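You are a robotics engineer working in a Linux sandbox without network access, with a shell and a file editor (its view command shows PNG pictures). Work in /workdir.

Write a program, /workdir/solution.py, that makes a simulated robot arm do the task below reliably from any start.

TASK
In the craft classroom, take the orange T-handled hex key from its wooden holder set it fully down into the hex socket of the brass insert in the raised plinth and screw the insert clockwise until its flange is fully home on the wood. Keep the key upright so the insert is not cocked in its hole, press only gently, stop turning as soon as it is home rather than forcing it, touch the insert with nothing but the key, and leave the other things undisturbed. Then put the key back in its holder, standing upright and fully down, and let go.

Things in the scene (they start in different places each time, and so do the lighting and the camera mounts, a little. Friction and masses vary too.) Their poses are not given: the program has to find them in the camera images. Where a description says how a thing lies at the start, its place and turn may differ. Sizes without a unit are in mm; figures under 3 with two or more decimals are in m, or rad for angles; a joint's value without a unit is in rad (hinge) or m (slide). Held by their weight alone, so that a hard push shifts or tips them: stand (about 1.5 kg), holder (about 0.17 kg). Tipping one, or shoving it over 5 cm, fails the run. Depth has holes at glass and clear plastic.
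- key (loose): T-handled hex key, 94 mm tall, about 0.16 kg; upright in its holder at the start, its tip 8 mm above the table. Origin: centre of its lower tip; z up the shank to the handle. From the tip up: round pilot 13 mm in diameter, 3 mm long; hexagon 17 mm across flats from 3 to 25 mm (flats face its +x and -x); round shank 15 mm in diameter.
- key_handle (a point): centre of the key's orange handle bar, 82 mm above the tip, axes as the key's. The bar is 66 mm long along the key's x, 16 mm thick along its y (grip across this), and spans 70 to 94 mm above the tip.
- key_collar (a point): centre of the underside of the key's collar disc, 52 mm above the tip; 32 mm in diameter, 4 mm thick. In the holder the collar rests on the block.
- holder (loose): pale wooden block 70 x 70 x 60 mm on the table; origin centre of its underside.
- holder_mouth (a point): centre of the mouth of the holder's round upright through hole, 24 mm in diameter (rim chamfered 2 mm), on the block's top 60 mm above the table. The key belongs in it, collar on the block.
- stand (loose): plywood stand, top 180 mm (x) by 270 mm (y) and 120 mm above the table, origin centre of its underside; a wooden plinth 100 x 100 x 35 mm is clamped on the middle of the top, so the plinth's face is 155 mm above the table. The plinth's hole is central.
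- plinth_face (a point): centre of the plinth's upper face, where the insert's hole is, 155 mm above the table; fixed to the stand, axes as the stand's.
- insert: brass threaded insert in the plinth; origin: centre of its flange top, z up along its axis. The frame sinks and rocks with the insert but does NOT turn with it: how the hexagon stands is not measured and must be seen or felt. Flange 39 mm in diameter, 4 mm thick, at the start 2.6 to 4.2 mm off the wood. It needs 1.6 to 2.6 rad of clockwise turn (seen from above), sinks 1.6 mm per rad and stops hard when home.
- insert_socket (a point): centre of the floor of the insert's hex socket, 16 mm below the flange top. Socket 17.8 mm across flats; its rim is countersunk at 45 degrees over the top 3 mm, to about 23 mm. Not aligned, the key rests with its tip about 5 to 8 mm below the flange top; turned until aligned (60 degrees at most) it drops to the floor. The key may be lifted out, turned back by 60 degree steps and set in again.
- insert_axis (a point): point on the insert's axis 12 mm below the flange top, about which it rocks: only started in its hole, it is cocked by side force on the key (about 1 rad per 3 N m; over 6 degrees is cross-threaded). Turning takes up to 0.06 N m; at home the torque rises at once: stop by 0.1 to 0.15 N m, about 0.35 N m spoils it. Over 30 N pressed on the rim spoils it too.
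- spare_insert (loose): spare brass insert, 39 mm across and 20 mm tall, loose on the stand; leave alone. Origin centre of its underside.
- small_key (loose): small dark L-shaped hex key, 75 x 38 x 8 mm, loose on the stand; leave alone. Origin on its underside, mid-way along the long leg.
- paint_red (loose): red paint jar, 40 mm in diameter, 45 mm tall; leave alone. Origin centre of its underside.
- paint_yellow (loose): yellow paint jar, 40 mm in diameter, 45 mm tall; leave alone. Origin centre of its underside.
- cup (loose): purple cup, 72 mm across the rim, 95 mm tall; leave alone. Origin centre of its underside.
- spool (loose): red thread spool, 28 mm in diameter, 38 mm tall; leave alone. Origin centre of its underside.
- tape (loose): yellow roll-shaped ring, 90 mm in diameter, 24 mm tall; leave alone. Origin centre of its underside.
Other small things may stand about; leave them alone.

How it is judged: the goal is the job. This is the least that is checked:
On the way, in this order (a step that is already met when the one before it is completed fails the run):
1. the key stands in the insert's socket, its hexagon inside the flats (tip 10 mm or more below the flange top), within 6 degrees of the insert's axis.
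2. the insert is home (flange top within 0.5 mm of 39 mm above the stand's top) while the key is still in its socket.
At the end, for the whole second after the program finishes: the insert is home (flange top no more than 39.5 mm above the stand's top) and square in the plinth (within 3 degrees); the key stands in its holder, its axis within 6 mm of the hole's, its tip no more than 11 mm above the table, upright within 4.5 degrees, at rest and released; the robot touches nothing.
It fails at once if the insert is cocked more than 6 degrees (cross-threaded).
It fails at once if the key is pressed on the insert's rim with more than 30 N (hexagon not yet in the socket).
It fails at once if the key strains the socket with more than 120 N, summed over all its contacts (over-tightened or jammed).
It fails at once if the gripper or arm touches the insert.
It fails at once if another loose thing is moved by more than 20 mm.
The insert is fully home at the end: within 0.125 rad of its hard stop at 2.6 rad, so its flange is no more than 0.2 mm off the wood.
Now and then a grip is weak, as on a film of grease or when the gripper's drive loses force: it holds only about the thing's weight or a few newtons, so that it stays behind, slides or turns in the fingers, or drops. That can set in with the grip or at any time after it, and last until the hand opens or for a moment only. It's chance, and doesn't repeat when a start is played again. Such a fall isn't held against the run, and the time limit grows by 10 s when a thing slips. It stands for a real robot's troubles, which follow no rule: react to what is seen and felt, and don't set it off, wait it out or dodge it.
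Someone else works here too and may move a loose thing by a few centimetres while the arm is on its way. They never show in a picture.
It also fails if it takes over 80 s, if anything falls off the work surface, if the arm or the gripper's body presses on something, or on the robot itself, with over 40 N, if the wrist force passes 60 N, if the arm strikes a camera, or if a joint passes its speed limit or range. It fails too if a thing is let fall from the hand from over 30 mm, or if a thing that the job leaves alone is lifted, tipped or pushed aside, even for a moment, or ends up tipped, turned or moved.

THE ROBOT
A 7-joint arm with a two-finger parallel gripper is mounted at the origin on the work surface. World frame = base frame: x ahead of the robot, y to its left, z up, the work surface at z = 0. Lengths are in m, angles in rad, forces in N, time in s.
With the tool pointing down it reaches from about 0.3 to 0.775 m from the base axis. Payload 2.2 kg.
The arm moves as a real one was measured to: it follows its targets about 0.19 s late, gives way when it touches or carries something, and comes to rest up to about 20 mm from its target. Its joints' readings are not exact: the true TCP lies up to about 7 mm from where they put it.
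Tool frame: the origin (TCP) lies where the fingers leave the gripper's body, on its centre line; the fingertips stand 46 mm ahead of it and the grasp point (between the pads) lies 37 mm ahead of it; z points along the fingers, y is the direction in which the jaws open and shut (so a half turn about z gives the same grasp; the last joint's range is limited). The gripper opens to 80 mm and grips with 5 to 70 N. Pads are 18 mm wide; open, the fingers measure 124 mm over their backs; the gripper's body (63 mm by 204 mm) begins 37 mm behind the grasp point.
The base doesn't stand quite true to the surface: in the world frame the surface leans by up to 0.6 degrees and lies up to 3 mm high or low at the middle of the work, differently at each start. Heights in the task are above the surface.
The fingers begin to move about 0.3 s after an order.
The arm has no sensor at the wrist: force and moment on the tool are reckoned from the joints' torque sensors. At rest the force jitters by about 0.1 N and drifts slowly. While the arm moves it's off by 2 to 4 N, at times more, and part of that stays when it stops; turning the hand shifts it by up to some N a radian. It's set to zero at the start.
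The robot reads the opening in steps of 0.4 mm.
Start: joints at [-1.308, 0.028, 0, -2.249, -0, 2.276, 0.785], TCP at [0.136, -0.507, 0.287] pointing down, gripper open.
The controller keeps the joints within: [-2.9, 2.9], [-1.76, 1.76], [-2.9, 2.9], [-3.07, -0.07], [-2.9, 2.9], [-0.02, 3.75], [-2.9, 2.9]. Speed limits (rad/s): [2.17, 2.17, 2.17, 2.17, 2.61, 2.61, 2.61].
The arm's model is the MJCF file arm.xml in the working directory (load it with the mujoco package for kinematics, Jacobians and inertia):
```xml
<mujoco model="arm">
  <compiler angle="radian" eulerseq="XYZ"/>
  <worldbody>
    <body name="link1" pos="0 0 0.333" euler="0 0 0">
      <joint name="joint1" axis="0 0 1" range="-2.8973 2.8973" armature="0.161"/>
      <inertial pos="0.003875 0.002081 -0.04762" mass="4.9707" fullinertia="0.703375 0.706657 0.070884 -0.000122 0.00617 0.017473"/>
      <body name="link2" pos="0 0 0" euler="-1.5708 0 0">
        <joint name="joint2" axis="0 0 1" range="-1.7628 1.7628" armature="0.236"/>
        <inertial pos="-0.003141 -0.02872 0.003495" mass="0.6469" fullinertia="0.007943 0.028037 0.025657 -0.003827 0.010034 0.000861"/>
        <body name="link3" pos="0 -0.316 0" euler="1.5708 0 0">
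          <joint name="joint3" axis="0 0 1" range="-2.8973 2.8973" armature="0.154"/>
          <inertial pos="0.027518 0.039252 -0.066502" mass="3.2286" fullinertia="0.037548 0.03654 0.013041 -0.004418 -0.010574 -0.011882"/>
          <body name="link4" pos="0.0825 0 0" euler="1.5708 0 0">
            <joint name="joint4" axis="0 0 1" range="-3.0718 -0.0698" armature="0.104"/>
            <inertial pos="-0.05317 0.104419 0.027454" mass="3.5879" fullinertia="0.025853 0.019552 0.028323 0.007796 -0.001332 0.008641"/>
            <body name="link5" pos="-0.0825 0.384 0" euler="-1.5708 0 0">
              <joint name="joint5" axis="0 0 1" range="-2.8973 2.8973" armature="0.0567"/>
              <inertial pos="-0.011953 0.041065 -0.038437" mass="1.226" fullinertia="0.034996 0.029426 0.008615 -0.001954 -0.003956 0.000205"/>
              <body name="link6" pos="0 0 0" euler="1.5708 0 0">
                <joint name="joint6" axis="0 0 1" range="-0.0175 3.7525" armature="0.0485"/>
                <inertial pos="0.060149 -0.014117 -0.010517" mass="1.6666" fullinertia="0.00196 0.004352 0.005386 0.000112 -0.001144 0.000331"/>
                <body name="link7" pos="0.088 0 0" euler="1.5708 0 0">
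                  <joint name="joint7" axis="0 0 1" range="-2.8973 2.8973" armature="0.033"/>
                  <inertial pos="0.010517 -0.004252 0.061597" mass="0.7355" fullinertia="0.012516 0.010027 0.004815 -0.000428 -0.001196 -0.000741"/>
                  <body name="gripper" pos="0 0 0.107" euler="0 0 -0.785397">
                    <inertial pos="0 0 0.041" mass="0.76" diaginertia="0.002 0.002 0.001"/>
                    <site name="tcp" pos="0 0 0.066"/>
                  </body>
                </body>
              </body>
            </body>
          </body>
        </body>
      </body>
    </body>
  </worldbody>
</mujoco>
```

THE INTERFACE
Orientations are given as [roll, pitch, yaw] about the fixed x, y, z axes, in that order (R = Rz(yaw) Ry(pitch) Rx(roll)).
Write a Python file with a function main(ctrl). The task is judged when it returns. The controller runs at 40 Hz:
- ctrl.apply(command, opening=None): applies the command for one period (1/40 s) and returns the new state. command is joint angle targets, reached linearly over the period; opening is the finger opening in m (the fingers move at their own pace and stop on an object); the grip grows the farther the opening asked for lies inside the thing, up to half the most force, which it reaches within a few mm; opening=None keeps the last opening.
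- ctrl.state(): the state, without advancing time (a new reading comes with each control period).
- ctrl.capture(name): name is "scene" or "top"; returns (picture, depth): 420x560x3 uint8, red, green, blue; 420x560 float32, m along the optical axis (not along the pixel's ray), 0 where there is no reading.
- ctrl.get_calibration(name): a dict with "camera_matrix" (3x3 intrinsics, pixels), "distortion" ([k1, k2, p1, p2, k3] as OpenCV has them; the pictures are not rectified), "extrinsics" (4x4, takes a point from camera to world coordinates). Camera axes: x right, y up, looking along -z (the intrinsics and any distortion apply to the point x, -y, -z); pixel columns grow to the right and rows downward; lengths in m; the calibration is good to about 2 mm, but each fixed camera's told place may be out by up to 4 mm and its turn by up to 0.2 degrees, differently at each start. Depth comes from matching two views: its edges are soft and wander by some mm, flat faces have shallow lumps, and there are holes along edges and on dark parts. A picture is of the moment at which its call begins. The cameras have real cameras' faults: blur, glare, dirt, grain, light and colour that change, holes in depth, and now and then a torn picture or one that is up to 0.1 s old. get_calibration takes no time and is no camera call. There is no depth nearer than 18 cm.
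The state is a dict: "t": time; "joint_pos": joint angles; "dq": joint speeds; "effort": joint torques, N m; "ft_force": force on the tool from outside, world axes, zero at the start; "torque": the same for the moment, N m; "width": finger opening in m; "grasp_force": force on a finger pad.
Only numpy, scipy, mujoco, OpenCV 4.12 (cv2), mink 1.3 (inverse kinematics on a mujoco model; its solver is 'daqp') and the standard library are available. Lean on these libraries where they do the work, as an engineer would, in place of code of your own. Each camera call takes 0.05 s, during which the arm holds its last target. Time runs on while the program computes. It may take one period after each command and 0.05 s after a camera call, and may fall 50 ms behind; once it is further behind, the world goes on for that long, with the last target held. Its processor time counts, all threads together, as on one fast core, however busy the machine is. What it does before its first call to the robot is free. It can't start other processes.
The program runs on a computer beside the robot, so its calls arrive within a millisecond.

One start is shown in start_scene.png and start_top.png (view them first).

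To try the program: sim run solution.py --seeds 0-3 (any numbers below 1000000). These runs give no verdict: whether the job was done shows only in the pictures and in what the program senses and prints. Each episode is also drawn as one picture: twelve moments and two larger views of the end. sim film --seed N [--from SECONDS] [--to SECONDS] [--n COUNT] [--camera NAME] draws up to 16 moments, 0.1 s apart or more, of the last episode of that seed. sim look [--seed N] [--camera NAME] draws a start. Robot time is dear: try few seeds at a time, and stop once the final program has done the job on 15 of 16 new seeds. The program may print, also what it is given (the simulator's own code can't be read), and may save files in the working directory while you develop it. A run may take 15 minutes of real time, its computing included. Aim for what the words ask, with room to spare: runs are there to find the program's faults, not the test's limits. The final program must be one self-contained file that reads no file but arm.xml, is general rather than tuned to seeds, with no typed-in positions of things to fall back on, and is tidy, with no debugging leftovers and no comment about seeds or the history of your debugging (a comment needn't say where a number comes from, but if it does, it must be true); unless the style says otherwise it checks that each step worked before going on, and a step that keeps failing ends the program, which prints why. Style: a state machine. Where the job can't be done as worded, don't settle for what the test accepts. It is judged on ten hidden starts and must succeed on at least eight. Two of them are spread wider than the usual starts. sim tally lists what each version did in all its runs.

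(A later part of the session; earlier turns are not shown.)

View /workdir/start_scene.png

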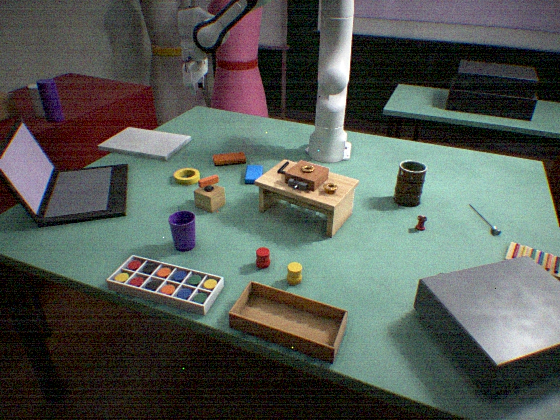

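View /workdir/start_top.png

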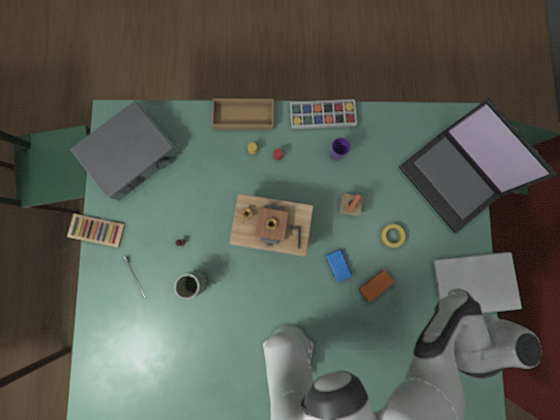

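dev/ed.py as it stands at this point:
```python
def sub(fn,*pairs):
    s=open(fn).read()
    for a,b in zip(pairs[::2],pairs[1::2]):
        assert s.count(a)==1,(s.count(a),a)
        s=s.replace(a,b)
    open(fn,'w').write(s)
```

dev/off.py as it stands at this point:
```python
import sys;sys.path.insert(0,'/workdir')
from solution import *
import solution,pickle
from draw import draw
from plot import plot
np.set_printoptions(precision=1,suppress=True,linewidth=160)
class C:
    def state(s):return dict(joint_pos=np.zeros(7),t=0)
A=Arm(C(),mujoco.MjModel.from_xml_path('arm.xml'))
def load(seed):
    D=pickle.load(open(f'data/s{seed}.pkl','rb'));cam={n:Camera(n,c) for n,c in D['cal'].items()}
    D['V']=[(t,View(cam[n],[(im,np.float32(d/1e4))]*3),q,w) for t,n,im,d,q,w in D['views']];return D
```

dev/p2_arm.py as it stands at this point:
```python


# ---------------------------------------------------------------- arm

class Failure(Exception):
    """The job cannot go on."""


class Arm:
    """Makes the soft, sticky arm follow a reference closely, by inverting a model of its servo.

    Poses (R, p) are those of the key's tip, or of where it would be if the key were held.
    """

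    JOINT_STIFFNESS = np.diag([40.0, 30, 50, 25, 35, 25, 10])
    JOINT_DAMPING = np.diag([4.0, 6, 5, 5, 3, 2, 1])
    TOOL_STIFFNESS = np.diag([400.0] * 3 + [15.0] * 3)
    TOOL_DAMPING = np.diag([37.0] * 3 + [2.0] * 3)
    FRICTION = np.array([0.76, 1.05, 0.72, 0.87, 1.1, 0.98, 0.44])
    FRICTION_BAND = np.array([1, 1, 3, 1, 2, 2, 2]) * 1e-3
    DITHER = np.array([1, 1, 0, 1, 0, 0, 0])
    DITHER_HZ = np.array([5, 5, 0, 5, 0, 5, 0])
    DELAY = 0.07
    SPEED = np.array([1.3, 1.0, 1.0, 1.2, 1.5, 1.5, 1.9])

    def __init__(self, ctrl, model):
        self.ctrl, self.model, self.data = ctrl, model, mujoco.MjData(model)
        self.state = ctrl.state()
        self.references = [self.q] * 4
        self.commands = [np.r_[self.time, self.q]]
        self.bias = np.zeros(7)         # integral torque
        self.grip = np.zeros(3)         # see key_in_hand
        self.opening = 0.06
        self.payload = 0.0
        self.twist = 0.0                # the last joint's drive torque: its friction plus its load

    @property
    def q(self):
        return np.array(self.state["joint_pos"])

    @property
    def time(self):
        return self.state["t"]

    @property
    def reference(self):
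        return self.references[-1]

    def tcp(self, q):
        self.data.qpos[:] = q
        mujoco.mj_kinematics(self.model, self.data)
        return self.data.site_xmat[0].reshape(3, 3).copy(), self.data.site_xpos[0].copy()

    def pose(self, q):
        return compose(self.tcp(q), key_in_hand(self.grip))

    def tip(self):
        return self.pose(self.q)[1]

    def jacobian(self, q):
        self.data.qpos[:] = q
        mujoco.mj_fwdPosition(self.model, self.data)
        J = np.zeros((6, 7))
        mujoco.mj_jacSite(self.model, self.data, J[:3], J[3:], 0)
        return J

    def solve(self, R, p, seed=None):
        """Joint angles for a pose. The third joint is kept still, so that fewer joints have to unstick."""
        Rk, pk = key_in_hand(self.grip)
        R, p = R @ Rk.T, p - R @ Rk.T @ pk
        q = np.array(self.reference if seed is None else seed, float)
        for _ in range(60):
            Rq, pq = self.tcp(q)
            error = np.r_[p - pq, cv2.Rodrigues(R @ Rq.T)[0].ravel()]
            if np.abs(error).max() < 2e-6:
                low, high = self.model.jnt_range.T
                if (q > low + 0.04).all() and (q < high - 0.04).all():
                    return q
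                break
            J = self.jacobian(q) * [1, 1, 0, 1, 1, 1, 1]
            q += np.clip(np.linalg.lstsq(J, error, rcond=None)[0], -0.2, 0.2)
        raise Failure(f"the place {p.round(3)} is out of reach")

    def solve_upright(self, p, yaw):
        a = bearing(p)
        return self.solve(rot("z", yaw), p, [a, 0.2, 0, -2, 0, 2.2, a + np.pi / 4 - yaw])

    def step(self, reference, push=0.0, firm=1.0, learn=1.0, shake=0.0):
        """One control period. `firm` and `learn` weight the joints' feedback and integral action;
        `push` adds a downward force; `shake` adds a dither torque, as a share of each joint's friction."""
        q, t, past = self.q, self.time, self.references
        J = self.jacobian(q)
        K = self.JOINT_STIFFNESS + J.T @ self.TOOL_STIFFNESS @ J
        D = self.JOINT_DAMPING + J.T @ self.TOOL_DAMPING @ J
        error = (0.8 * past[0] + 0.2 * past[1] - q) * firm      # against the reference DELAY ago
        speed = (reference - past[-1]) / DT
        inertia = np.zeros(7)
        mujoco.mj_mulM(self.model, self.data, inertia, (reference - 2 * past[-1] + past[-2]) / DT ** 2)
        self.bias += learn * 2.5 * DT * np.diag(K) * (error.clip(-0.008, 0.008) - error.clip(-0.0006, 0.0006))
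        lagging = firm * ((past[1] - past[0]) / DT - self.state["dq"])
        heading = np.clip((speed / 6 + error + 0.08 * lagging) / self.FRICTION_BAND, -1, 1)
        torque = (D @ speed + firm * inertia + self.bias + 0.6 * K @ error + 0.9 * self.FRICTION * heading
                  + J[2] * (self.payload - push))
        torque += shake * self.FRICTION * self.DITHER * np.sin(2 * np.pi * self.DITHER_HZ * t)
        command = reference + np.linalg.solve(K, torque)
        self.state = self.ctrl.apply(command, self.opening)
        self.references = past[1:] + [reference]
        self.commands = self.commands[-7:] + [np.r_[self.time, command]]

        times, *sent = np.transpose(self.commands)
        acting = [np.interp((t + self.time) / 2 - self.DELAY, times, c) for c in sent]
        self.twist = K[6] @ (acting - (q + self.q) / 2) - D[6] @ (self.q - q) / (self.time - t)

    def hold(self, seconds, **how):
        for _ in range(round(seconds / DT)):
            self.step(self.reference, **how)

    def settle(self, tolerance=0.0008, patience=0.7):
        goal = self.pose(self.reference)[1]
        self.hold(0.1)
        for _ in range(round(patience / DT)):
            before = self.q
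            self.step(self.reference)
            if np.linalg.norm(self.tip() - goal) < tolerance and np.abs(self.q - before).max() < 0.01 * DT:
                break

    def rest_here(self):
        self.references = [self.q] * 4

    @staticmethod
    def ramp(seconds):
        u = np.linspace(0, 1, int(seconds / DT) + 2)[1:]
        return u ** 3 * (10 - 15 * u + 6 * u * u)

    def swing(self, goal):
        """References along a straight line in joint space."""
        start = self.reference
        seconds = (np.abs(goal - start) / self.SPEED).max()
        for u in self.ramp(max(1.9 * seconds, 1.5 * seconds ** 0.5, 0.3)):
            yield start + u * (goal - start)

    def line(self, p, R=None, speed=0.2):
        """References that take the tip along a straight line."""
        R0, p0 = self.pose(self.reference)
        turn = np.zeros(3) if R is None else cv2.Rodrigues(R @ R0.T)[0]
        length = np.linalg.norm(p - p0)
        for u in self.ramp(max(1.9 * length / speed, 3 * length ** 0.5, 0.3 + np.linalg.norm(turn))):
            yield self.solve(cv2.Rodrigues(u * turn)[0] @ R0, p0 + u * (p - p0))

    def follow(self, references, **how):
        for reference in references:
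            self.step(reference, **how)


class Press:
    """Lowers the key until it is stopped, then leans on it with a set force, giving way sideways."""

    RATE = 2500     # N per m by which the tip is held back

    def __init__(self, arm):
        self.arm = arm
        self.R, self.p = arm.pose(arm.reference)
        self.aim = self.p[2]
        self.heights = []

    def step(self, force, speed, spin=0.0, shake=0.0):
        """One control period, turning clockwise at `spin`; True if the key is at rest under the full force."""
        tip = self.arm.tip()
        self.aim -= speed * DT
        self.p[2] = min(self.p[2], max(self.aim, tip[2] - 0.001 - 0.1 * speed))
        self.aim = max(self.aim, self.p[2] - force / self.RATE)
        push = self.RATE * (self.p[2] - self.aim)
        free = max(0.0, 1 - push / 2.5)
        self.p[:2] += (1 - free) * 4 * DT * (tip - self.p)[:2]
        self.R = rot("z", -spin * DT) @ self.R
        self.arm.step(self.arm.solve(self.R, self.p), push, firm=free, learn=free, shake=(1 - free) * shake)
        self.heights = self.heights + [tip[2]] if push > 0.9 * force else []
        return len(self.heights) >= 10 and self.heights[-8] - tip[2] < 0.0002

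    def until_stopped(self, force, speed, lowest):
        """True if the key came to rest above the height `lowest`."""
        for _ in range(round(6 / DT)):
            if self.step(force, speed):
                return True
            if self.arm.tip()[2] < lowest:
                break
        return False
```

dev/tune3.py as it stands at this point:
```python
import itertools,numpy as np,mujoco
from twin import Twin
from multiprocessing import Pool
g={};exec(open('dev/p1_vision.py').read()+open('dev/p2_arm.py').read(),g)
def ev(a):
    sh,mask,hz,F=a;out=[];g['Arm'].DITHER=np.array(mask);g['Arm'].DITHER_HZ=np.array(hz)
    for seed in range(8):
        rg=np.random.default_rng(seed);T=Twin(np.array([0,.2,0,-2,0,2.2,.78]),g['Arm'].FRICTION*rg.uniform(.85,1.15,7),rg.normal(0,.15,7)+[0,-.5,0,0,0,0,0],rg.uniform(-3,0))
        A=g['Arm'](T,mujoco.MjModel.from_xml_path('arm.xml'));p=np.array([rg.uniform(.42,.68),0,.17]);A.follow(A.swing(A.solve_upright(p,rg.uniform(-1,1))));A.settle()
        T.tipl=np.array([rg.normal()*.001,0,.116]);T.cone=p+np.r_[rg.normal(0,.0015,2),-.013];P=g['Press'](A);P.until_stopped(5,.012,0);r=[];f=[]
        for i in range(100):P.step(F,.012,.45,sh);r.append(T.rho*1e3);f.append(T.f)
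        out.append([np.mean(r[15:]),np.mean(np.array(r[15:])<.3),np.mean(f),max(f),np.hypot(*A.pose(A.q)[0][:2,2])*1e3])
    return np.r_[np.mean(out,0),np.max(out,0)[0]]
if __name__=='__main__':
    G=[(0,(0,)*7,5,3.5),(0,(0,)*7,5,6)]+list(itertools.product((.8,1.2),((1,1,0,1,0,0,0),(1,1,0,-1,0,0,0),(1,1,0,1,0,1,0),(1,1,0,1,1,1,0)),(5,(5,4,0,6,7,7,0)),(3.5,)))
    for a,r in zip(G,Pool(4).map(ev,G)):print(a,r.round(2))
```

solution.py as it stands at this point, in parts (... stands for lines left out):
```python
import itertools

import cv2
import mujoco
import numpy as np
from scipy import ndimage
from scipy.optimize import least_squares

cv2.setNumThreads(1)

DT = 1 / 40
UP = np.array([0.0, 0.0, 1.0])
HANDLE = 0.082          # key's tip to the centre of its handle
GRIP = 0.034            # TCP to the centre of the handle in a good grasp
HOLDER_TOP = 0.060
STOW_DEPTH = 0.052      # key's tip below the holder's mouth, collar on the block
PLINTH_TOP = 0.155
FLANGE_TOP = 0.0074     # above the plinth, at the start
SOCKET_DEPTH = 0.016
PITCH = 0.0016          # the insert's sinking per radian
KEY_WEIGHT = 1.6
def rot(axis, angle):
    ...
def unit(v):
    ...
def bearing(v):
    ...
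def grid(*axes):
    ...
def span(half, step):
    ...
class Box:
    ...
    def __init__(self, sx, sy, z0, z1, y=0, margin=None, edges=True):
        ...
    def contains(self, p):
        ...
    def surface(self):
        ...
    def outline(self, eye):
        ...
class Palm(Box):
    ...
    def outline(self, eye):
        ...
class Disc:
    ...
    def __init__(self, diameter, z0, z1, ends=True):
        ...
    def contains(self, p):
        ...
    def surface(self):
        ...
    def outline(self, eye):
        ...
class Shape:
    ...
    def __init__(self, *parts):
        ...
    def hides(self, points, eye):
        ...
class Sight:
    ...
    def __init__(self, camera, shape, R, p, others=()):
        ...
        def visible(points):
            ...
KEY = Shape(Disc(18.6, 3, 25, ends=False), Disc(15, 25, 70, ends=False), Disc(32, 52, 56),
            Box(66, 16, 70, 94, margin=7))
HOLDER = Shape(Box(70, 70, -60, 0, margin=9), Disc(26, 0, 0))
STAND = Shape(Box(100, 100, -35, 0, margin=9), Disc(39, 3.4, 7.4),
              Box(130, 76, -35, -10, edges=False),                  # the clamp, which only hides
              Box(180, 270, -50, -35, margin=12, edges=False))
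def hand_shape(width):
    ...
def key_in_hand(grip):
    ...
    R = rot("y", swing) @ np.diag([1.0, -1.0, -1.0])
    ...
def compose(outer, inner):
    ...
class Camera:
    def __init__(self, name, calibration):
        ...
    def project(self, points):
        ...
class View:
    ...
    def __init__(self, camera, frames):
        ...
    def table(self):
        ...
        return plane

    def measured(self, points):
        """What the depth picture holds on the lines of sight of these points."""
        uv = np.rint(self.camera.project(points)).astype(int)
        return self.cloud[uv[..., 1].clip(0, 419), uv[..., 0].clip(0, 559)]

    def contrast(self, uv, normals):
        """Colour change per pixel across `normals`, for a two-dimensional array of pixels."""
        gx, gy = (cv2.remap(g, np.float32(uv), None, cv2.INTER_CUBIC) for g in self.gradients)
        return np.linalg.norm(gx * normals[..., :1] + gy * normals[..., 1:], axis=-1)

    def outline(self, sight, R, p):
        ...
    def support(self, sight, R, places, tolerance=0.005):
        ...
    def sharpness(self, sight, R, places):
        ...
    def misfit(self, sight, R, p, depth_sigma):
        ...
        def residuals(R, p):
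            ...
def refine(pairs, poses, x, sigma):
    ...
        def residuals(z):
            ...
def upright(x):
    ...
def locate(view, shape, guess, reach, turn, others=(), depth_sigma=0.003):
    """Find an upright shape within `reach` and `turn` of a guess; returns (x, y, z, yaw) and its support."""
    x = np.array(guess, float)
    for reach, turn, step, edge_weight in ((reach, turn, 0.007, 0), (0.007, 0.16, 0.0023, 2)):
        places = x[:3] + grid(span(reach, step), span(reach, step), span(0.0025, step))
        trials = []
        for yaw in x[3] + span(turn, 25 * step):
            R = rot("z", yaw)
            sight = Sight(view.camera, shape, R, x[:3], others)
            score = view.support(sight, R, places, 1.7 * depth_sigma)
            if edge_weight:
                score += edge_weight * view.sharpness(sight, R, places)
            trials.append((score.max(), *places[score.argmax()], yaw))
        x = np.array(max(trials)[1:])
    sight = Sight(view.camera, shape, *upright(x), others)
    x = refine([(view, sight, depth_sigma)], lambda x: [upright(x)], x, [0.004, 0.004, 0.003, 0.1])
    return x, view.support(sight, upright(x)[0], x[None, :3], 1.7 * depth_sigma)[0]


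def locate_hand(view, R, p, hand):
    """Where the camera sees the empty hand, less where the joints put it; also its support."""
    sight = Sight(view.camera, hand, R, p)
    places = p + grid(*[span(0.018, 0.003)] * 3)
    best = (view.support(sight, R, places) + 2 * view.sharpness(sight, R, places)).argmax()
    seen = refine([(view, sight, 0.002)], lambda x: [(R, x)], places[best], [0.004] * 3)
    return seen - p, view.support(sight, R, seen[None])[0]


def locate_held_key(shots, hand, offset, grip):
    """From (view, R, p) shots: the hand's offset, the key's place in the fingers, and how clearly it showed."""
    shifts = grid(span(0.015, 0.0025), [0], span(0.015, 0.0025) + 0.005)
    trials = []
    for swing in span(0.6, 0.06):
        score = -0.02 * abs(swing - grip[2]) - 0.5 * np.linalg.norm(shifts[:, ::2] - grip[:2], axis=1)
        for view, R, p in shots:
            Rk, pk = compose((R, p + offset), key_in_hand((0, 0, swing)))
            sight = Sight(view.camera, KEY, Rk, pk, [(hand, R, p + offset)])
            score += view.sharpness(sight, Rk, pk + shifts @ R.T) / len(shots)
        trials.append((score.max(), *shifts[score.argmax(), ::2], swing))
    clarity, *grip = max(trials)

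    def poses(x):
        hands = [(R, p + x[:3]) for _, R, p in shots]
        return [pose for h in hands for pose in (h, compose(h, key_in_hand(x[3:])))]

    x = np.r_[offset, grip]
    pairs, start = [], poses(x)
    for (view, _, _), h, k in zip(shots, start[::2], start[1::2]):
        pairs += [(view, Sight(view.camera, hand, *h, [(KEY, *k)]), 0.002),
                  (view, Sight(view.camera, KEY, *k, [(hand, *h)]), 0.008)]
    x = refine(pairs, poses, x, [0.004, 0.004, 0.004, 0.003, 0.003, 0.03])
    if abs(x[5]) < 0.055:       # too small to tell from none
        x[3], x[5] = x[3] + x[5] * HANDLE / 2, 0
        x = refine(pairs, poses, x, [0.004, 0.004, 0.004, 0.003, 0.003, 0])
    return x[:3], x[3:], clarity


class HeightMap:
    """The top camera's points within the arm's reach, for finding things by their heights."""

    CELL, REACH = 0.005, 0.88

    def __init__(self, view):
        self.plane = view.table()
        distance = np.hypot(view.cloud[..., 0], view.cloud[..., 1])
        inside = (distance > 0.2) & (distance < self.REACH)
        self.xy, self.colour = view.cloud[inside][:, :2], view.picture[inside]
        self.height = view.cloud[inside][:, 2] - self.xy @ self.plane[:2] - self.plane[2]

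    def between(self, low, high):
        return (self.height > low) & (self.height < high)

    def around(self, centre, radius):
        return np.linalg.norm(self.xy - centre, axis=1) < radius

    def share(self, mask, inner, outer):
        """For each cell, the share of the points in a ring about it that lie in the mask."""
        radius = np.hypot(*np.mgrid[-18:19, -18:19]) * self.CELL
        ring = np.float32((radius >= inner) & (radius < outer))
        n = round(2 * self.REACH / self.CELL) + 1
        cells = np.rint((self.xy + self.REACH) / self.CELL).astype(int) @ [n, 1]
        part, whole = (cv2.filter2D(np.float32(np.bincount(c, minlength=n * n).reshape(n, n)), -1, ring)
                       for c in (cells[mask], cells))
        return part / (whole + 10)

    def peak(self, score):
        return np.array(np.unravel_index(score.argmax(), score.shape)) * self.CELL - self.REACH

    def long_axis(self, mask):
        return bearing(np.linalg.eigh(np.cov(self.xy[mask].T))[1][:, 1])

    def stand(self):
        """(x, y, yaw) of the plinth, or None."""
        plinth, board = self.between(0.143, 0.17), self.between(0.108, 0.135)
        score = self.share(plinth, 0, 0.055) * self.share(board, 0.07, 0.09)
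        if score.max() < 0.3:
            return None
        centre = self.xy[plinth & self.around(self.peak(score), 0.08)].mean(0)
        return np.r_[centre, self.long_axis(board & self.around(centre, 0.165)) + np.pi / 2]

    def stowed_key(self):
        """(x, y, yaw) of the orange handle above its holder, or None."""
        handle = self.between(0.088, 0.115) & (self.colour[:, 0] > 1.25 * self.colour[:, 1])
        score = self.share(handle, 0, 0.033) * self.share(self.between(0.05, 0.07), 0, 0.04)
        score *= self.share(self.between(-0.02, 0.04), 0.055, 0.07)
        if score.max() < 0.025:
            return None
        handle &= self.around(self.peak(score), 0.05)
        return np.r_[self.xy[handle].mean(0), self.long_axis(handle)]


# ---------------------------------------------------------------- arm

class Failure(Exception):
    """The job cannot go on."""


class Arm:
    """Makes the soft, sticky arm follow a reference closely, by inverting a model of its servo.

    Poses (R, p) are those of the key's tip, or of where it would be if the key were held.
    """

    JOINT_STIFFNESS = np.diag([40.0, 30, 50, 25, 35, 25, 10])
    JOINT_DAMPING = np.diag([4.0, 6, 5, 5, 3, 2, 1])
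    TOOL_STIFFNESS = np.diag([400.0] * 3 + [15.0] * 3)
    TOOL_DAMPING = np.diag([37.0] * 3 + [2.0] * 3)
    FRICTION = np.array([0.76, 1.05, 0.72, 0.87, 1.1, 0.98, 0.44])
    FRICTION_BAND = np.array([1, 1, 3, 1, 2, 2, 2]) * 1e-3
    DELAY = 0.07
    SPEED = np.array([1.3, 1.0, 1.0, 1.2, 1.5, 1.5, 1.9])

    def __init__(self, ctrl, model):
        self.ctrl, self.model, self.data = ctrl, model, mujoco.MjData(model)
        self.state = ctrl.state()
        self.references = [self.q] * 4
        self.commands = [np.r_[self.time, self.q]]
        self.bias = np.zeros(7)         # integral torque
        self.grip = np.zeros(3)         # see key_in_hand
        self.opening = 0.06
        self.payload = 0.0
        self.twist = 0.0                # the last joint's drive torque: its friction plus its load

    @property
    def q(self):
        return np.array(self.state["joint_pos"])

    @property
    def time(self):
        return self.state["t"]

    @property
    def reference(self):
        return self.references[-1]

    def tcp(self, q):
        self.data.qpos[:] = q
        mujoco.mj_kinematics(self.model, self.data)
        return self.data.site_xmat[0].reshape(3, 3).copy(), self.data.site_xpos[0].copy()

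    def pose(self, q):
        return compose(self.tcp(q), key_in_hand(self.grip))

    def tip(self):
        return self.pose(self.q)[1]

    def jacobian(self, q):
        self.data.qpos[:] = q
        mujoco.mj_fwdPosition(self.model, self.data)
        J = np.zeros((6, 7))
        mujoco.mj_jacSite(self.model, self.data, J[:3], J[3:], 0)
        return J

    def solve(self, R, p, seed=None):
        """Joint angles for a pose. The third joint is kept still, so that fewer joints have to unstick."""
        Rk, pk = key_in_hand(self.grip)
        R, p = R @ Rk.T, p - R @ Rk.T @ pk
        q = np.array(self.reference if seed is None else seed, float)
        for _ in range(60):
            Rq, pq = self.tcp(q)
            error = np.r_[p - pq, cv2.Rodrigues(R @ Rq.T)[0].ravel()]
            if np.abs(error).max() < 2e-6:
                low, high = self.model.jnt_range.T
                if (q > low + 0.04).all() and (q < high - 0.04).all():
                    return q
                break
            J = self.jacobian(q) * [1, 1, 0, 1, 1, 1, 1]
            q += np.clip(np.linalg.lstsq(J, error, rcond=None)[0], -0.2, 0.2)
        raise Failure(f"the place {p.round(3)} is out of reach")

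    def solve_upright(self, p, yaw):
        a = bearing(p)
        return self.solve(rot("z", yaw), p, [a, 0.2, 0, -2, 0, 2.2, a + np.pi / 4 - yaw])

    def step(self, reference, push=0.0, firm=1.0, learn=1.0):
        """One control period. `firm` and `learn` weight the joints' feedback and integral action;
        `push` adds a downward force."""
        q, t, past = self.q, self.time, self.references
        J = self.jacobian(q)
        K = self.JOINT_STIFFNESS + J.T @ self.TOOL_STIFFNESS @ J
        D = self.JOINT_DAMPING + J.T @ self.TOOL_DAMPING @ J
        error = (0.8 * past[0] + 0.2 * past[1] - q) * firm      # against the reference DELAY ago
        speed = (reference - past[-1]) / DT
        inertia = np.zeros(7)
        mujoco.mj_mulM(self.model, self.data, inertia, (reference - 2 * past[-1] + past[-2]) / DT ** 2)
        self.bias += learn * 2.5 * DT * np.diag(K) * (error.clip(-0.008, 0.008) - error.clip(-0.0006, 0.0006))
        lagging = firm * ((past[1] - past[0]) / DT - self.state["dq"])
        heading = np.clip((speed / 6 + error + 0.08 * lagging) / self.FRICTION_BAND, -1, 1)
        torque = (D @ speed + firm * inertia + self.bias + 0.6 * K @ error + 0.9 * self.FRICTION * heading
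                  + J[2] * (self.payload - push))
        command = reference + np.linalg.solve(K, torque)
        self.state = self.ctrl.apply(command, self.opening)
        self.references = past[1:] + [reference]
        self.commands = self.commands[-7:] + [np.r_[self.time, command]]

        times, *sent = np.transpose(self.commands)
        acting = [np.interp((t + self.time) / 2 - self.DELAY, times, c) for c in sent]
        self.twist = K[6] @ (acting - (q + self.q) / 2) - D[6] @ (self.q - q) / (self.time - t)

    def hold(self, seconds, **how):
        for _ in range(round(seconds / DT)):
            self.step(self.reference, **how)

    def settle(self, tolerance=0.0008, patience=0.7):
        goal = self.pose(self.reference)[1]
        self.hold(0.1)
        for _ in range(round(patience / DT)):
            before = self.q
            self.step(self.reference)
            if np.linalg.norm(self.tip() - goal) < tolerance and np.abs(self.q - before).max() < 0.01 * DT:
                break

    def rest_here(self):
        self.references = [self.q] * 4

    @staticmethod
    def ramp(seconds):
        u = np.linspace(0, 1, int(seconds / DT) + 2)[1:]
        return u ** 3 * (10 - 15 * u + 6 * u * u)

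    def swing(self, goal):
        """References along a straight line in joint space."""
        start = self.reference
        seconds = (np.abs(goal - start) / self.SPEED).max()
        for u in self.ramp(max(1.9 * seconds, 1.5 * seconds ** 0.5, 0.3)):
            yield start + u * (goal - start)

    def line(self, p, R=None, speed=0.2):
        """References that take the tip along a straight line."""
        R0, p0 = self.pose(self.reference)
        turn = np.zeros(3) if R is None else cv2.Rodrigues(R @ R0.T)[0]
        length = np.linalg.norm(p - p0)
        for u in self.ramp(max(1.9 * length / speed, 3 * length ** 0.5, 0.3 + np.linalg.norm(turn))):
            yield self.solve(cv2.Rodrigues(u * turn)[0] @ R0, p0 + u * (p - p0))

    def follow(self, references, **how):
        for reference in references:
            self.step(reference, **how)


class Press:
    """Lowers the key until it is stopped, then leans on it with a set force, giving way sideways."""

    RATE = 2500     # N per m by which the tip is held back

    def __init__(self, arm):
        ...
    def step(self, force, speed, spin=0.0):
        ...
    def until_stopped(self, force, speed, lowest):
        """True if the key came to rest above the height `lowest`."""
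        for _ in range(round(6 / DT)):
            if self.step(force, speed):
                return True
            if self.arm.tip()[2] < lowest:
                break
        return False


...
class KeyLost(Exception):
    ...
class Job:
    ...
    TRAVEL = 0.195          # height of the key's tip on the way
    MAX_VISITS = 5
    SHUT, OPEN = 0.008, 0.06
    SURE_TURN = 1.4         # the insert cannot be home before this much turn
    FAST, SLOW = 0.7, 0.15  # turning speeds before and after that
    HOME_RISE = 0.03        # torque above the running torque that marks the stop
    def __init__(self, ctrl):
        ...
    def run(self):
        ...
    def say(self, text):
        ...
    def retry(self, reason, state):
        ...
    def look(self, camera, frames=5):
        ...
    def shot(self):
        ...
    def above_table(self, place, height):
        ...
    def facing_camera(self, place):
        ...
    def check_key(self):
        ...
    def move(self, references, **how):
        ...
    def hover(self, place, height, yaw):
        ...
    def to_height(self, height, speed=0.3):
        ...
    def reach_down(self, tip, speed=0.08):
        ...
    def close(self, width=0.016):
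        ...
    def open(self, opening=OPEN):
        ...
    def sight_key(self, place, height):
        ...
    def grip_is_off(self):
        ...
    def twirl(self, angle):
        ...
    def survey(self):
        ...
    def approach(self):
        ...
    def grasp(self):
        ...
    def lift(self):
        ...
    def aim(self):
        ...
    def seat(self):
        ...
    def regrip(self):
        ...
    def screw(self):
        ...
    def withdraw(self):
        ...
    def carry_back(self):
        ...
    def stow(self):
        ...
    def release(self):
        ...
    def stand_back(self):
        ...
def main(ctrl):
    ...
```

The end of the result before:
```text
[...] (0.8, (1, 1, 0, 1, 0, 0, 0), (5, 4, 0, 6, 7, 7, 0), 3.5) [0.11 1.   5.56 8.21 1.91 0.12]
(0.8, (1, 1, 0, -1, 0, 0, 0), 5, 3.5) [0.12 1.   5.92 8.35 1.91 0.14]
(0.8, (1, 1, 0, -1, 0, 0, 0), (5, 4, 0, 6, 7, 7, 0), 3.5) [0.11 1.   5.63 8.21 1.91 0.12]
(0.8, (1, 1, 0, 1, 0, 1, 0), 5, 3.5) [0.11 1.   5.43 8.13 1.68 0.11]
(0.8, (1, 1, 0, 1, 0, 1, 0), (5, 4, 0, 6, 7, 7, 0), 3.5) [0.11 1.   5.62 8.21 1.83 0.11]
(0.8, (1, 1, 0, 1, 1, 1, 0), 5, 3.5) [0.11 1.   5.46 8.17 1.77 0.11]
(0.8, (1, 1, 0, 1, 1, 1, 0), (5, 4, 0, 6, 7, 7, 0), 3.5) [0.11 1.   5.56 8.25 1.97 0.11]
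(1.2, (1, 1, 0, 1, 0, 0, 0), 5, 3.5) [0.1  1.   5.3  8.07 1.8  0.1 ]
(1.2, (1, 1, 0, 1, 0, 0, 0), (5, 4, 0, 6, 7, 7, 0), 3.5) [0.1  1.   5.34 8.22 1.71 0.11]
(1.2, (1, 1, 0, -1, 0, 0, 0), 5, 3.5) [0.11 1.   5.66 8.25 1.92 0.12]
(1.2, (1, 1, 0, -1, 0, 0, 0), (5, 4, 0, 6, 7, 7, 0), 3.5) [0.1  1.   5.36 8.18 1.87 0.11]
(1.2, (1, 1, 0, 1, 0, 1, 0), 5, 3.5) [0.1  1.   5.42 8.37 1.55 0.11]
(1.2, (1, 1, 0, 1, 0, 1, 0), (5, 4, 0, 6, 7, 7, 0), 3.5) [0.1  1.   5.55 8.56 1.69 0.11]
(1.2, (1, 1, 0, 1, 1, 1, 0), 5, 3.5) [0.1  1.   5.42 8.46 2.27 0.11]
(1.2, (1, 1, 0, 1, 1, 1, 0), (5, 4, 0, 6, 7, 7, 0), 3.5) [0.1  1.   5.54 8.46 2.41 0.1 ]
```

```bash
cd /workdir/dev; python -c "
import mink,inspect;print(inspect.signature(mink.solve_ik),inspect.signature(mink.DofFreezingTask.__init__))"
python - <<'E'
from ed import sub
s=open('p2_arm.py').read();a=s.index('        Rk, pk = key_in_hand(self.grip)');b=s.index('    def solve_upright')
sub('p2_arm.py',s[a:b],'''        Rk, pk = key_in_hand(self.grip)
        R, p = R @ Rk.T, p - R @ Rk.T @ pk
        self.task.set_target(mink.SE3.from_rotation_and_translation(mink.SO3.from_matrix(R), p))
        self.posture.update(np.array(self.reference if seed is None else seed, float))
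        for _ in range(40):
            if np.abs(self.task.compute_error(self.posture)).max() < 1e-6:
                if (np.abs(self.posture.q[:, None] - self.model.jnt_range) > 0.04).all():
                    return self.posture.q
                break
            change = mink.solve_ik(self.posture, [self.task], 1.0, "daqp", damping=1e-6, constraints=[self.still])
            self.posture.integrate_inplace(change.clip(-0.3, 0.3), 1.0)
        raise Failure(f"the place {p.round(3)} is out of reach")

''','''        self.state = ctrl.state()
''','''        self.posture = mink.Configuration(model)
        self.task = mink.FrameTask("tcp", "site", position_cost=1.0, orientation_cost=1.0)
        self.still = mink.DofFreezingTask(model, [2])
        self.state = ctrl.state()
''','''    DITHER = np.array([1, 1, 0, 1, 0, 0, 0])
    DITHER_HZ = np.array([5, 5, 0, 5, 0, 5, 0])
''','''    DITHER = 0.8 * FRICTION * [1, 1, 0, 1, 0, 1, 0]
    DITHER_HZ = 5
''','shake * self.FRICTION * self.DITHER','shake * self.DITHER',"`shake` adds a dither torque, as a share of each joint's friction.","`shake` weights a dither that keeps the joints from sticking.",
'''    def solve_upright(self, p, yaw):
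        a = bearing(p)
        return self.solve(rot("z", yaw), p, [a, 0.2, 0, -2, 0, 2.2, a + np.pi / 4 - yaw])
''','''    @staticmethod
    def neutral_yaw(p):
        """The key's yaw above the place p with the last joint at zero; that joint turns it clockwise."""
        return bearing(p) + np.pi / 4

    def solve_upright(self, p, yaw):
        return self.solve(rot("z", yaw), p, [bearing(p), 0.2, 0, -2, 0, 2.2, self.neutral_yaw(p) - yaw])
''','''
    def follow(self, references, **how):
        for reference in references:
            self.step(reference, **how)
''','','''        """True if the key came to rest above the height `lowest`."""
        for _ in range(round(6 / DT)):
            if self.step(force, speed):
                return True
            if self.arm.tip()[2] < lowest:
                break
        return False
''','''        """Go on until the key is at rest, but not below the height `lowest`."""
        for _ in range(round(6 / DT)):
            if self.step(force, speed) or self.arm.tip()[2] < lowest:
                break
''')
sub('p1_vision.py','import mujoco\n','import mink\nimport mujoco\n',
'''    def contrast(self''','''    def drop_hidden(self, sight, R, p):
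        """Remove the samples that something else stands in front of."""
        def clear(points):
            points = points @ R.T + p
            return ~((self.measured(points) - points) @ unit(self.camera.origin - p) > 0.025)

        surface, edge = clear(sight.points), clear(sight.edge)
        sight.points, sight.normals = sight.points[surface], sight.normals[surface]
        sight.edge, sight.tangents = sight.edge[edge], sight.tangents[edge]

    def contrast(self''',
'''    x = refine([(view, sight, depth_sigma)], lambda''','''    view.drop_hidden(sight, *upright(x))
    if len(sight.points) < 8 or len(sight.edge) < 20:
        return x, 0.0
    x = refine([(view, sight, depth_sigma)], lambda''',
'''def locate_hand(''','''def locate_standing_key(view, tip, others):
    """Yaw of a key that should stand with its tip here, or None if there is none."""
    key, support = locate(view, KEY, np.r_[tip, 0], 0, 1.6, others, 0.006)
    return key[3] if support > 0.55 and np.abs(key[:3] - tip).max() < 0.011 else None


def locate_hand(''',
'''        """(x, y, yaw) of the orange handle above its holder, or None."""''','''        """(x, y) of the orange handle above its holder, or None."""''',
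'''        handle &= self.around(self.peak(score), 0.05)
        return np.r_[self.xy[handle].mean(0), self.long_axis(handle)]
''','''        return self.xy[handle & self.around(self.peak(score), 0.05)].mean(0)
''')
E
cd ..; cat dev/p1_vision.py dev/p2_arm.py > solution.py; cat > dev/a11.py <<'E'
from off import *
from multiprocessing import Pool
def f(seed):
    D=load(seed);H=HeightMap(D['V'][0][1]);k=H.stowed_key();m=H.between(.088,.115)&H.around(k,.05);ratio=np.median(H.colour[m,0]/H.colour[m,1])
    top=D['V'][0][1];yt=locate(top,KEY,np.r_[k,H.plane@[*k,1]+.008,H.long_axis(m)],0,0,(),.006)[0][3]
    pl=D['V'][1][1].table();g=np.r_[k[:2],pl@[*k[:2],1]+.06,0];V=D['V'][2][1];cam=V.camera
    y,s=locate(V,HOLDER,g,.07,.8);y2,s2=locate(V,HOLDER,g+[.04,-.035,0,0],.07,.8)
    z,sk=locate(V,KEY,np.r_[y[:3]-.052*UP,0],0,1.6,[(HOLDER,*upright(y))],.006)
    ze,se=locate(D['V'][-2][1],KEY,np.r_[y[:3]-.052*UP,0],0,1.6,[(HOLDER,*upright(y))],.006)
    t,n,im,d,q,w=D['views'][2];im=im.copy();d=np.float32(d/1e4);u,v=np.int32(cam.project(y[:3]));dep=d[v,u]-.11;im[v+7:v+50,u-14:u+13]=(90,30,150);d[v+7:v+50,u-14:u+13]=dep;d[v+5:v+7,u-14:u+13]=0
    y3,s3=locate(View(cam,[(im,d)]*3),HOLDER,g,.07,.8)
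    return f"{seed} R/G {ratio:.2f} sup {s:.2f} shifted {(y2-y)[:3]*1e3} hidden {(y3-y)[:3]*1e3} {s3:.2f} | key {sk:.2f} {(z[:3]-y[:3]+.052*UP)*1e3} dyaw {(z[3]-yt+np.pi/2)%np.pi-np.pi/2:.2f} empty {se:.2f}"
print('\n'.join(Pool(4).map(f,range(2,20))))
E
OMP_NUM_THREADS=1 python dev/a11.py
```

```text
(configuration: mink.configuration.Configuration, tasks: Sequence[mink.tasks.task.BaseTask], dt: float, solver: str, damping: float = 1e-12, safety_break: bool = False, limits: Optional[Sequence[mink.limits.limit.Limit]] = None, constraints: Optional[Sequence[mink.tasks.task.Task]] = None, **kwargs) -> numpy.ndarray (self, model: 'mujoco.MjModel', dof_indices: 'list[int]', gain: 'float' = 1.0)
2 R/G 1.52 sup 0.92 shifted [-0. -0.  0.] hidden [2.6 1.  1.6] 0.67 | key 0.84 [-3.  -1.8 -3.5] dyaw 0.13 empty 0.52
3 R/G 1.60 sup 0.92 shifted [-0.  0.  0.] hidden [-1.2  4.9  1. ] 0.72 | key 0.96 [-5.1 -2.1 -5.1] dyaw 0.04 empty 0.38
4 R/G 1.61 sup 0.85 shifted [0.1 0.1 0. ] hidden [1.6 3.2 1.3] 0.66 | key 0.88 [-4.4 -3.6 -4.6] dyaw 0.11 empty 0.56
5 R/G 1.52 sup 0.89 shifted [-0. -0.  0.] hidden [ 4.3 -5.8  3.5] 0.72 | key 0.92 [-5.1 -0.2 -3.9] dyaw 0.04 empty 0.52
6 R/G 1.57 sup 0.91 shifted [-0.  -0.  -0.1] hidden [0.3 6.4 1.7] 0.66 | key 0.93 [-3.4 -2.8 -5.8] dyaw -0.03 empty 0.54
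7 R/G 1.56 sup 0.89 shifted [-0.  0. -0.] hidden [-8.3 -1.3  1.6] 0.73 | key 0.95 [-4.  -0.4 -3.2] dyaw 0.01 empty 0.37
8 R/G 1.55 sup 0.91 shifted [ 0.  0. -0.] hidden [1.1 7.6 1.4] 0.74 | key 0.83 [-1.4 -1.  -2.8] dyaw 0.13 empty 0.60
9 R/G 1.42 sup 0.85 shifted [-0.  0.  0.] hidden [ 50.  -60.1  -9.9] 0.30 | key 0.92 [-5.4 -2.3 -4.5] dyaw -0.07 empty 0.41
10 R/G 1.62 sup 0.91 shifted [-0.   0.   0.1] hidden [-0.4  1.2  0.8] 0.65 | key 0.98 [-3.  -3.6 -2.5] dyaw 0.02 empty 0.50
11 R/G 1.43 sup 0.79 shifted [-0. -0. -0.] hidden [3.  2.  1.2] 0.67 | key 0.95 [-1.3 -0.5 -3.2] dyaw 0.04 empty 0.55
12 R/G 1.60 sup 0.87 shifted [-0. -0.  0.] hidden [-2.6 -6.1  3.1] 0.72 | key 0.95 [-6.1  0.  -3.3] dyaw 0.03 empty 0.43
13 R/G 1.45 sup 0.89 shifted [ 0. -0.  0.] hidden [ 1.8 -2.4  2.5] 0.76 | key 0.83 [-2.8  0.3 -1.8] dyaw 0.15 empty 0.62
14 R/G 1.58 sup 0.87 shifted [-0.  0.  0.] hidden [3.  6.9 3. ] 0.71 | key 0.94 [-0.4  0.7  1.3] dyaw -0.01 empty 0.57
15 R/G 1.66 sup 0.91 shifted [ 0.  0. -0.] hidden [ 3.3 -0.1  1.3] 0.72 | key 0.97 [-3.  -2.1 -2.8] dyaw 0.07 empty 0.63
16 R/G 1.70 sup 0.92 shifted [ 0. -0. -0.] hidden [ 4.7 -6.1  0.4] 0.75 | key 0.84 [-4.5  0.9 -3.8] dyaw 0.09 empty 0.60
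17 R/G 1.64 sup 0.92 shifted [ 0. -0.  0.] hidden [ 3.1 -2.   0.6] 0.74 | key 0.86 [ 0.6 -4.8 -5.2] dyaw -0.37 empty 0.53
18 R/G 1.45 sup 0.89 shifted [0. 0. 0.] hidden [ 4.7 -1.   2.2] 0.70 | key 0.84 [-5.5 -0.8 -3. ] dyaw -0.01 empty 0.58
19 R/G 1.64 sup 0.87 shifted [-0.  0.  0.] hidden [-3.1 -5.8  2.6] 0.74 | key 0.95 [-7.  -2.8 -5.4] dyaw -0.08 empty 0.44
```

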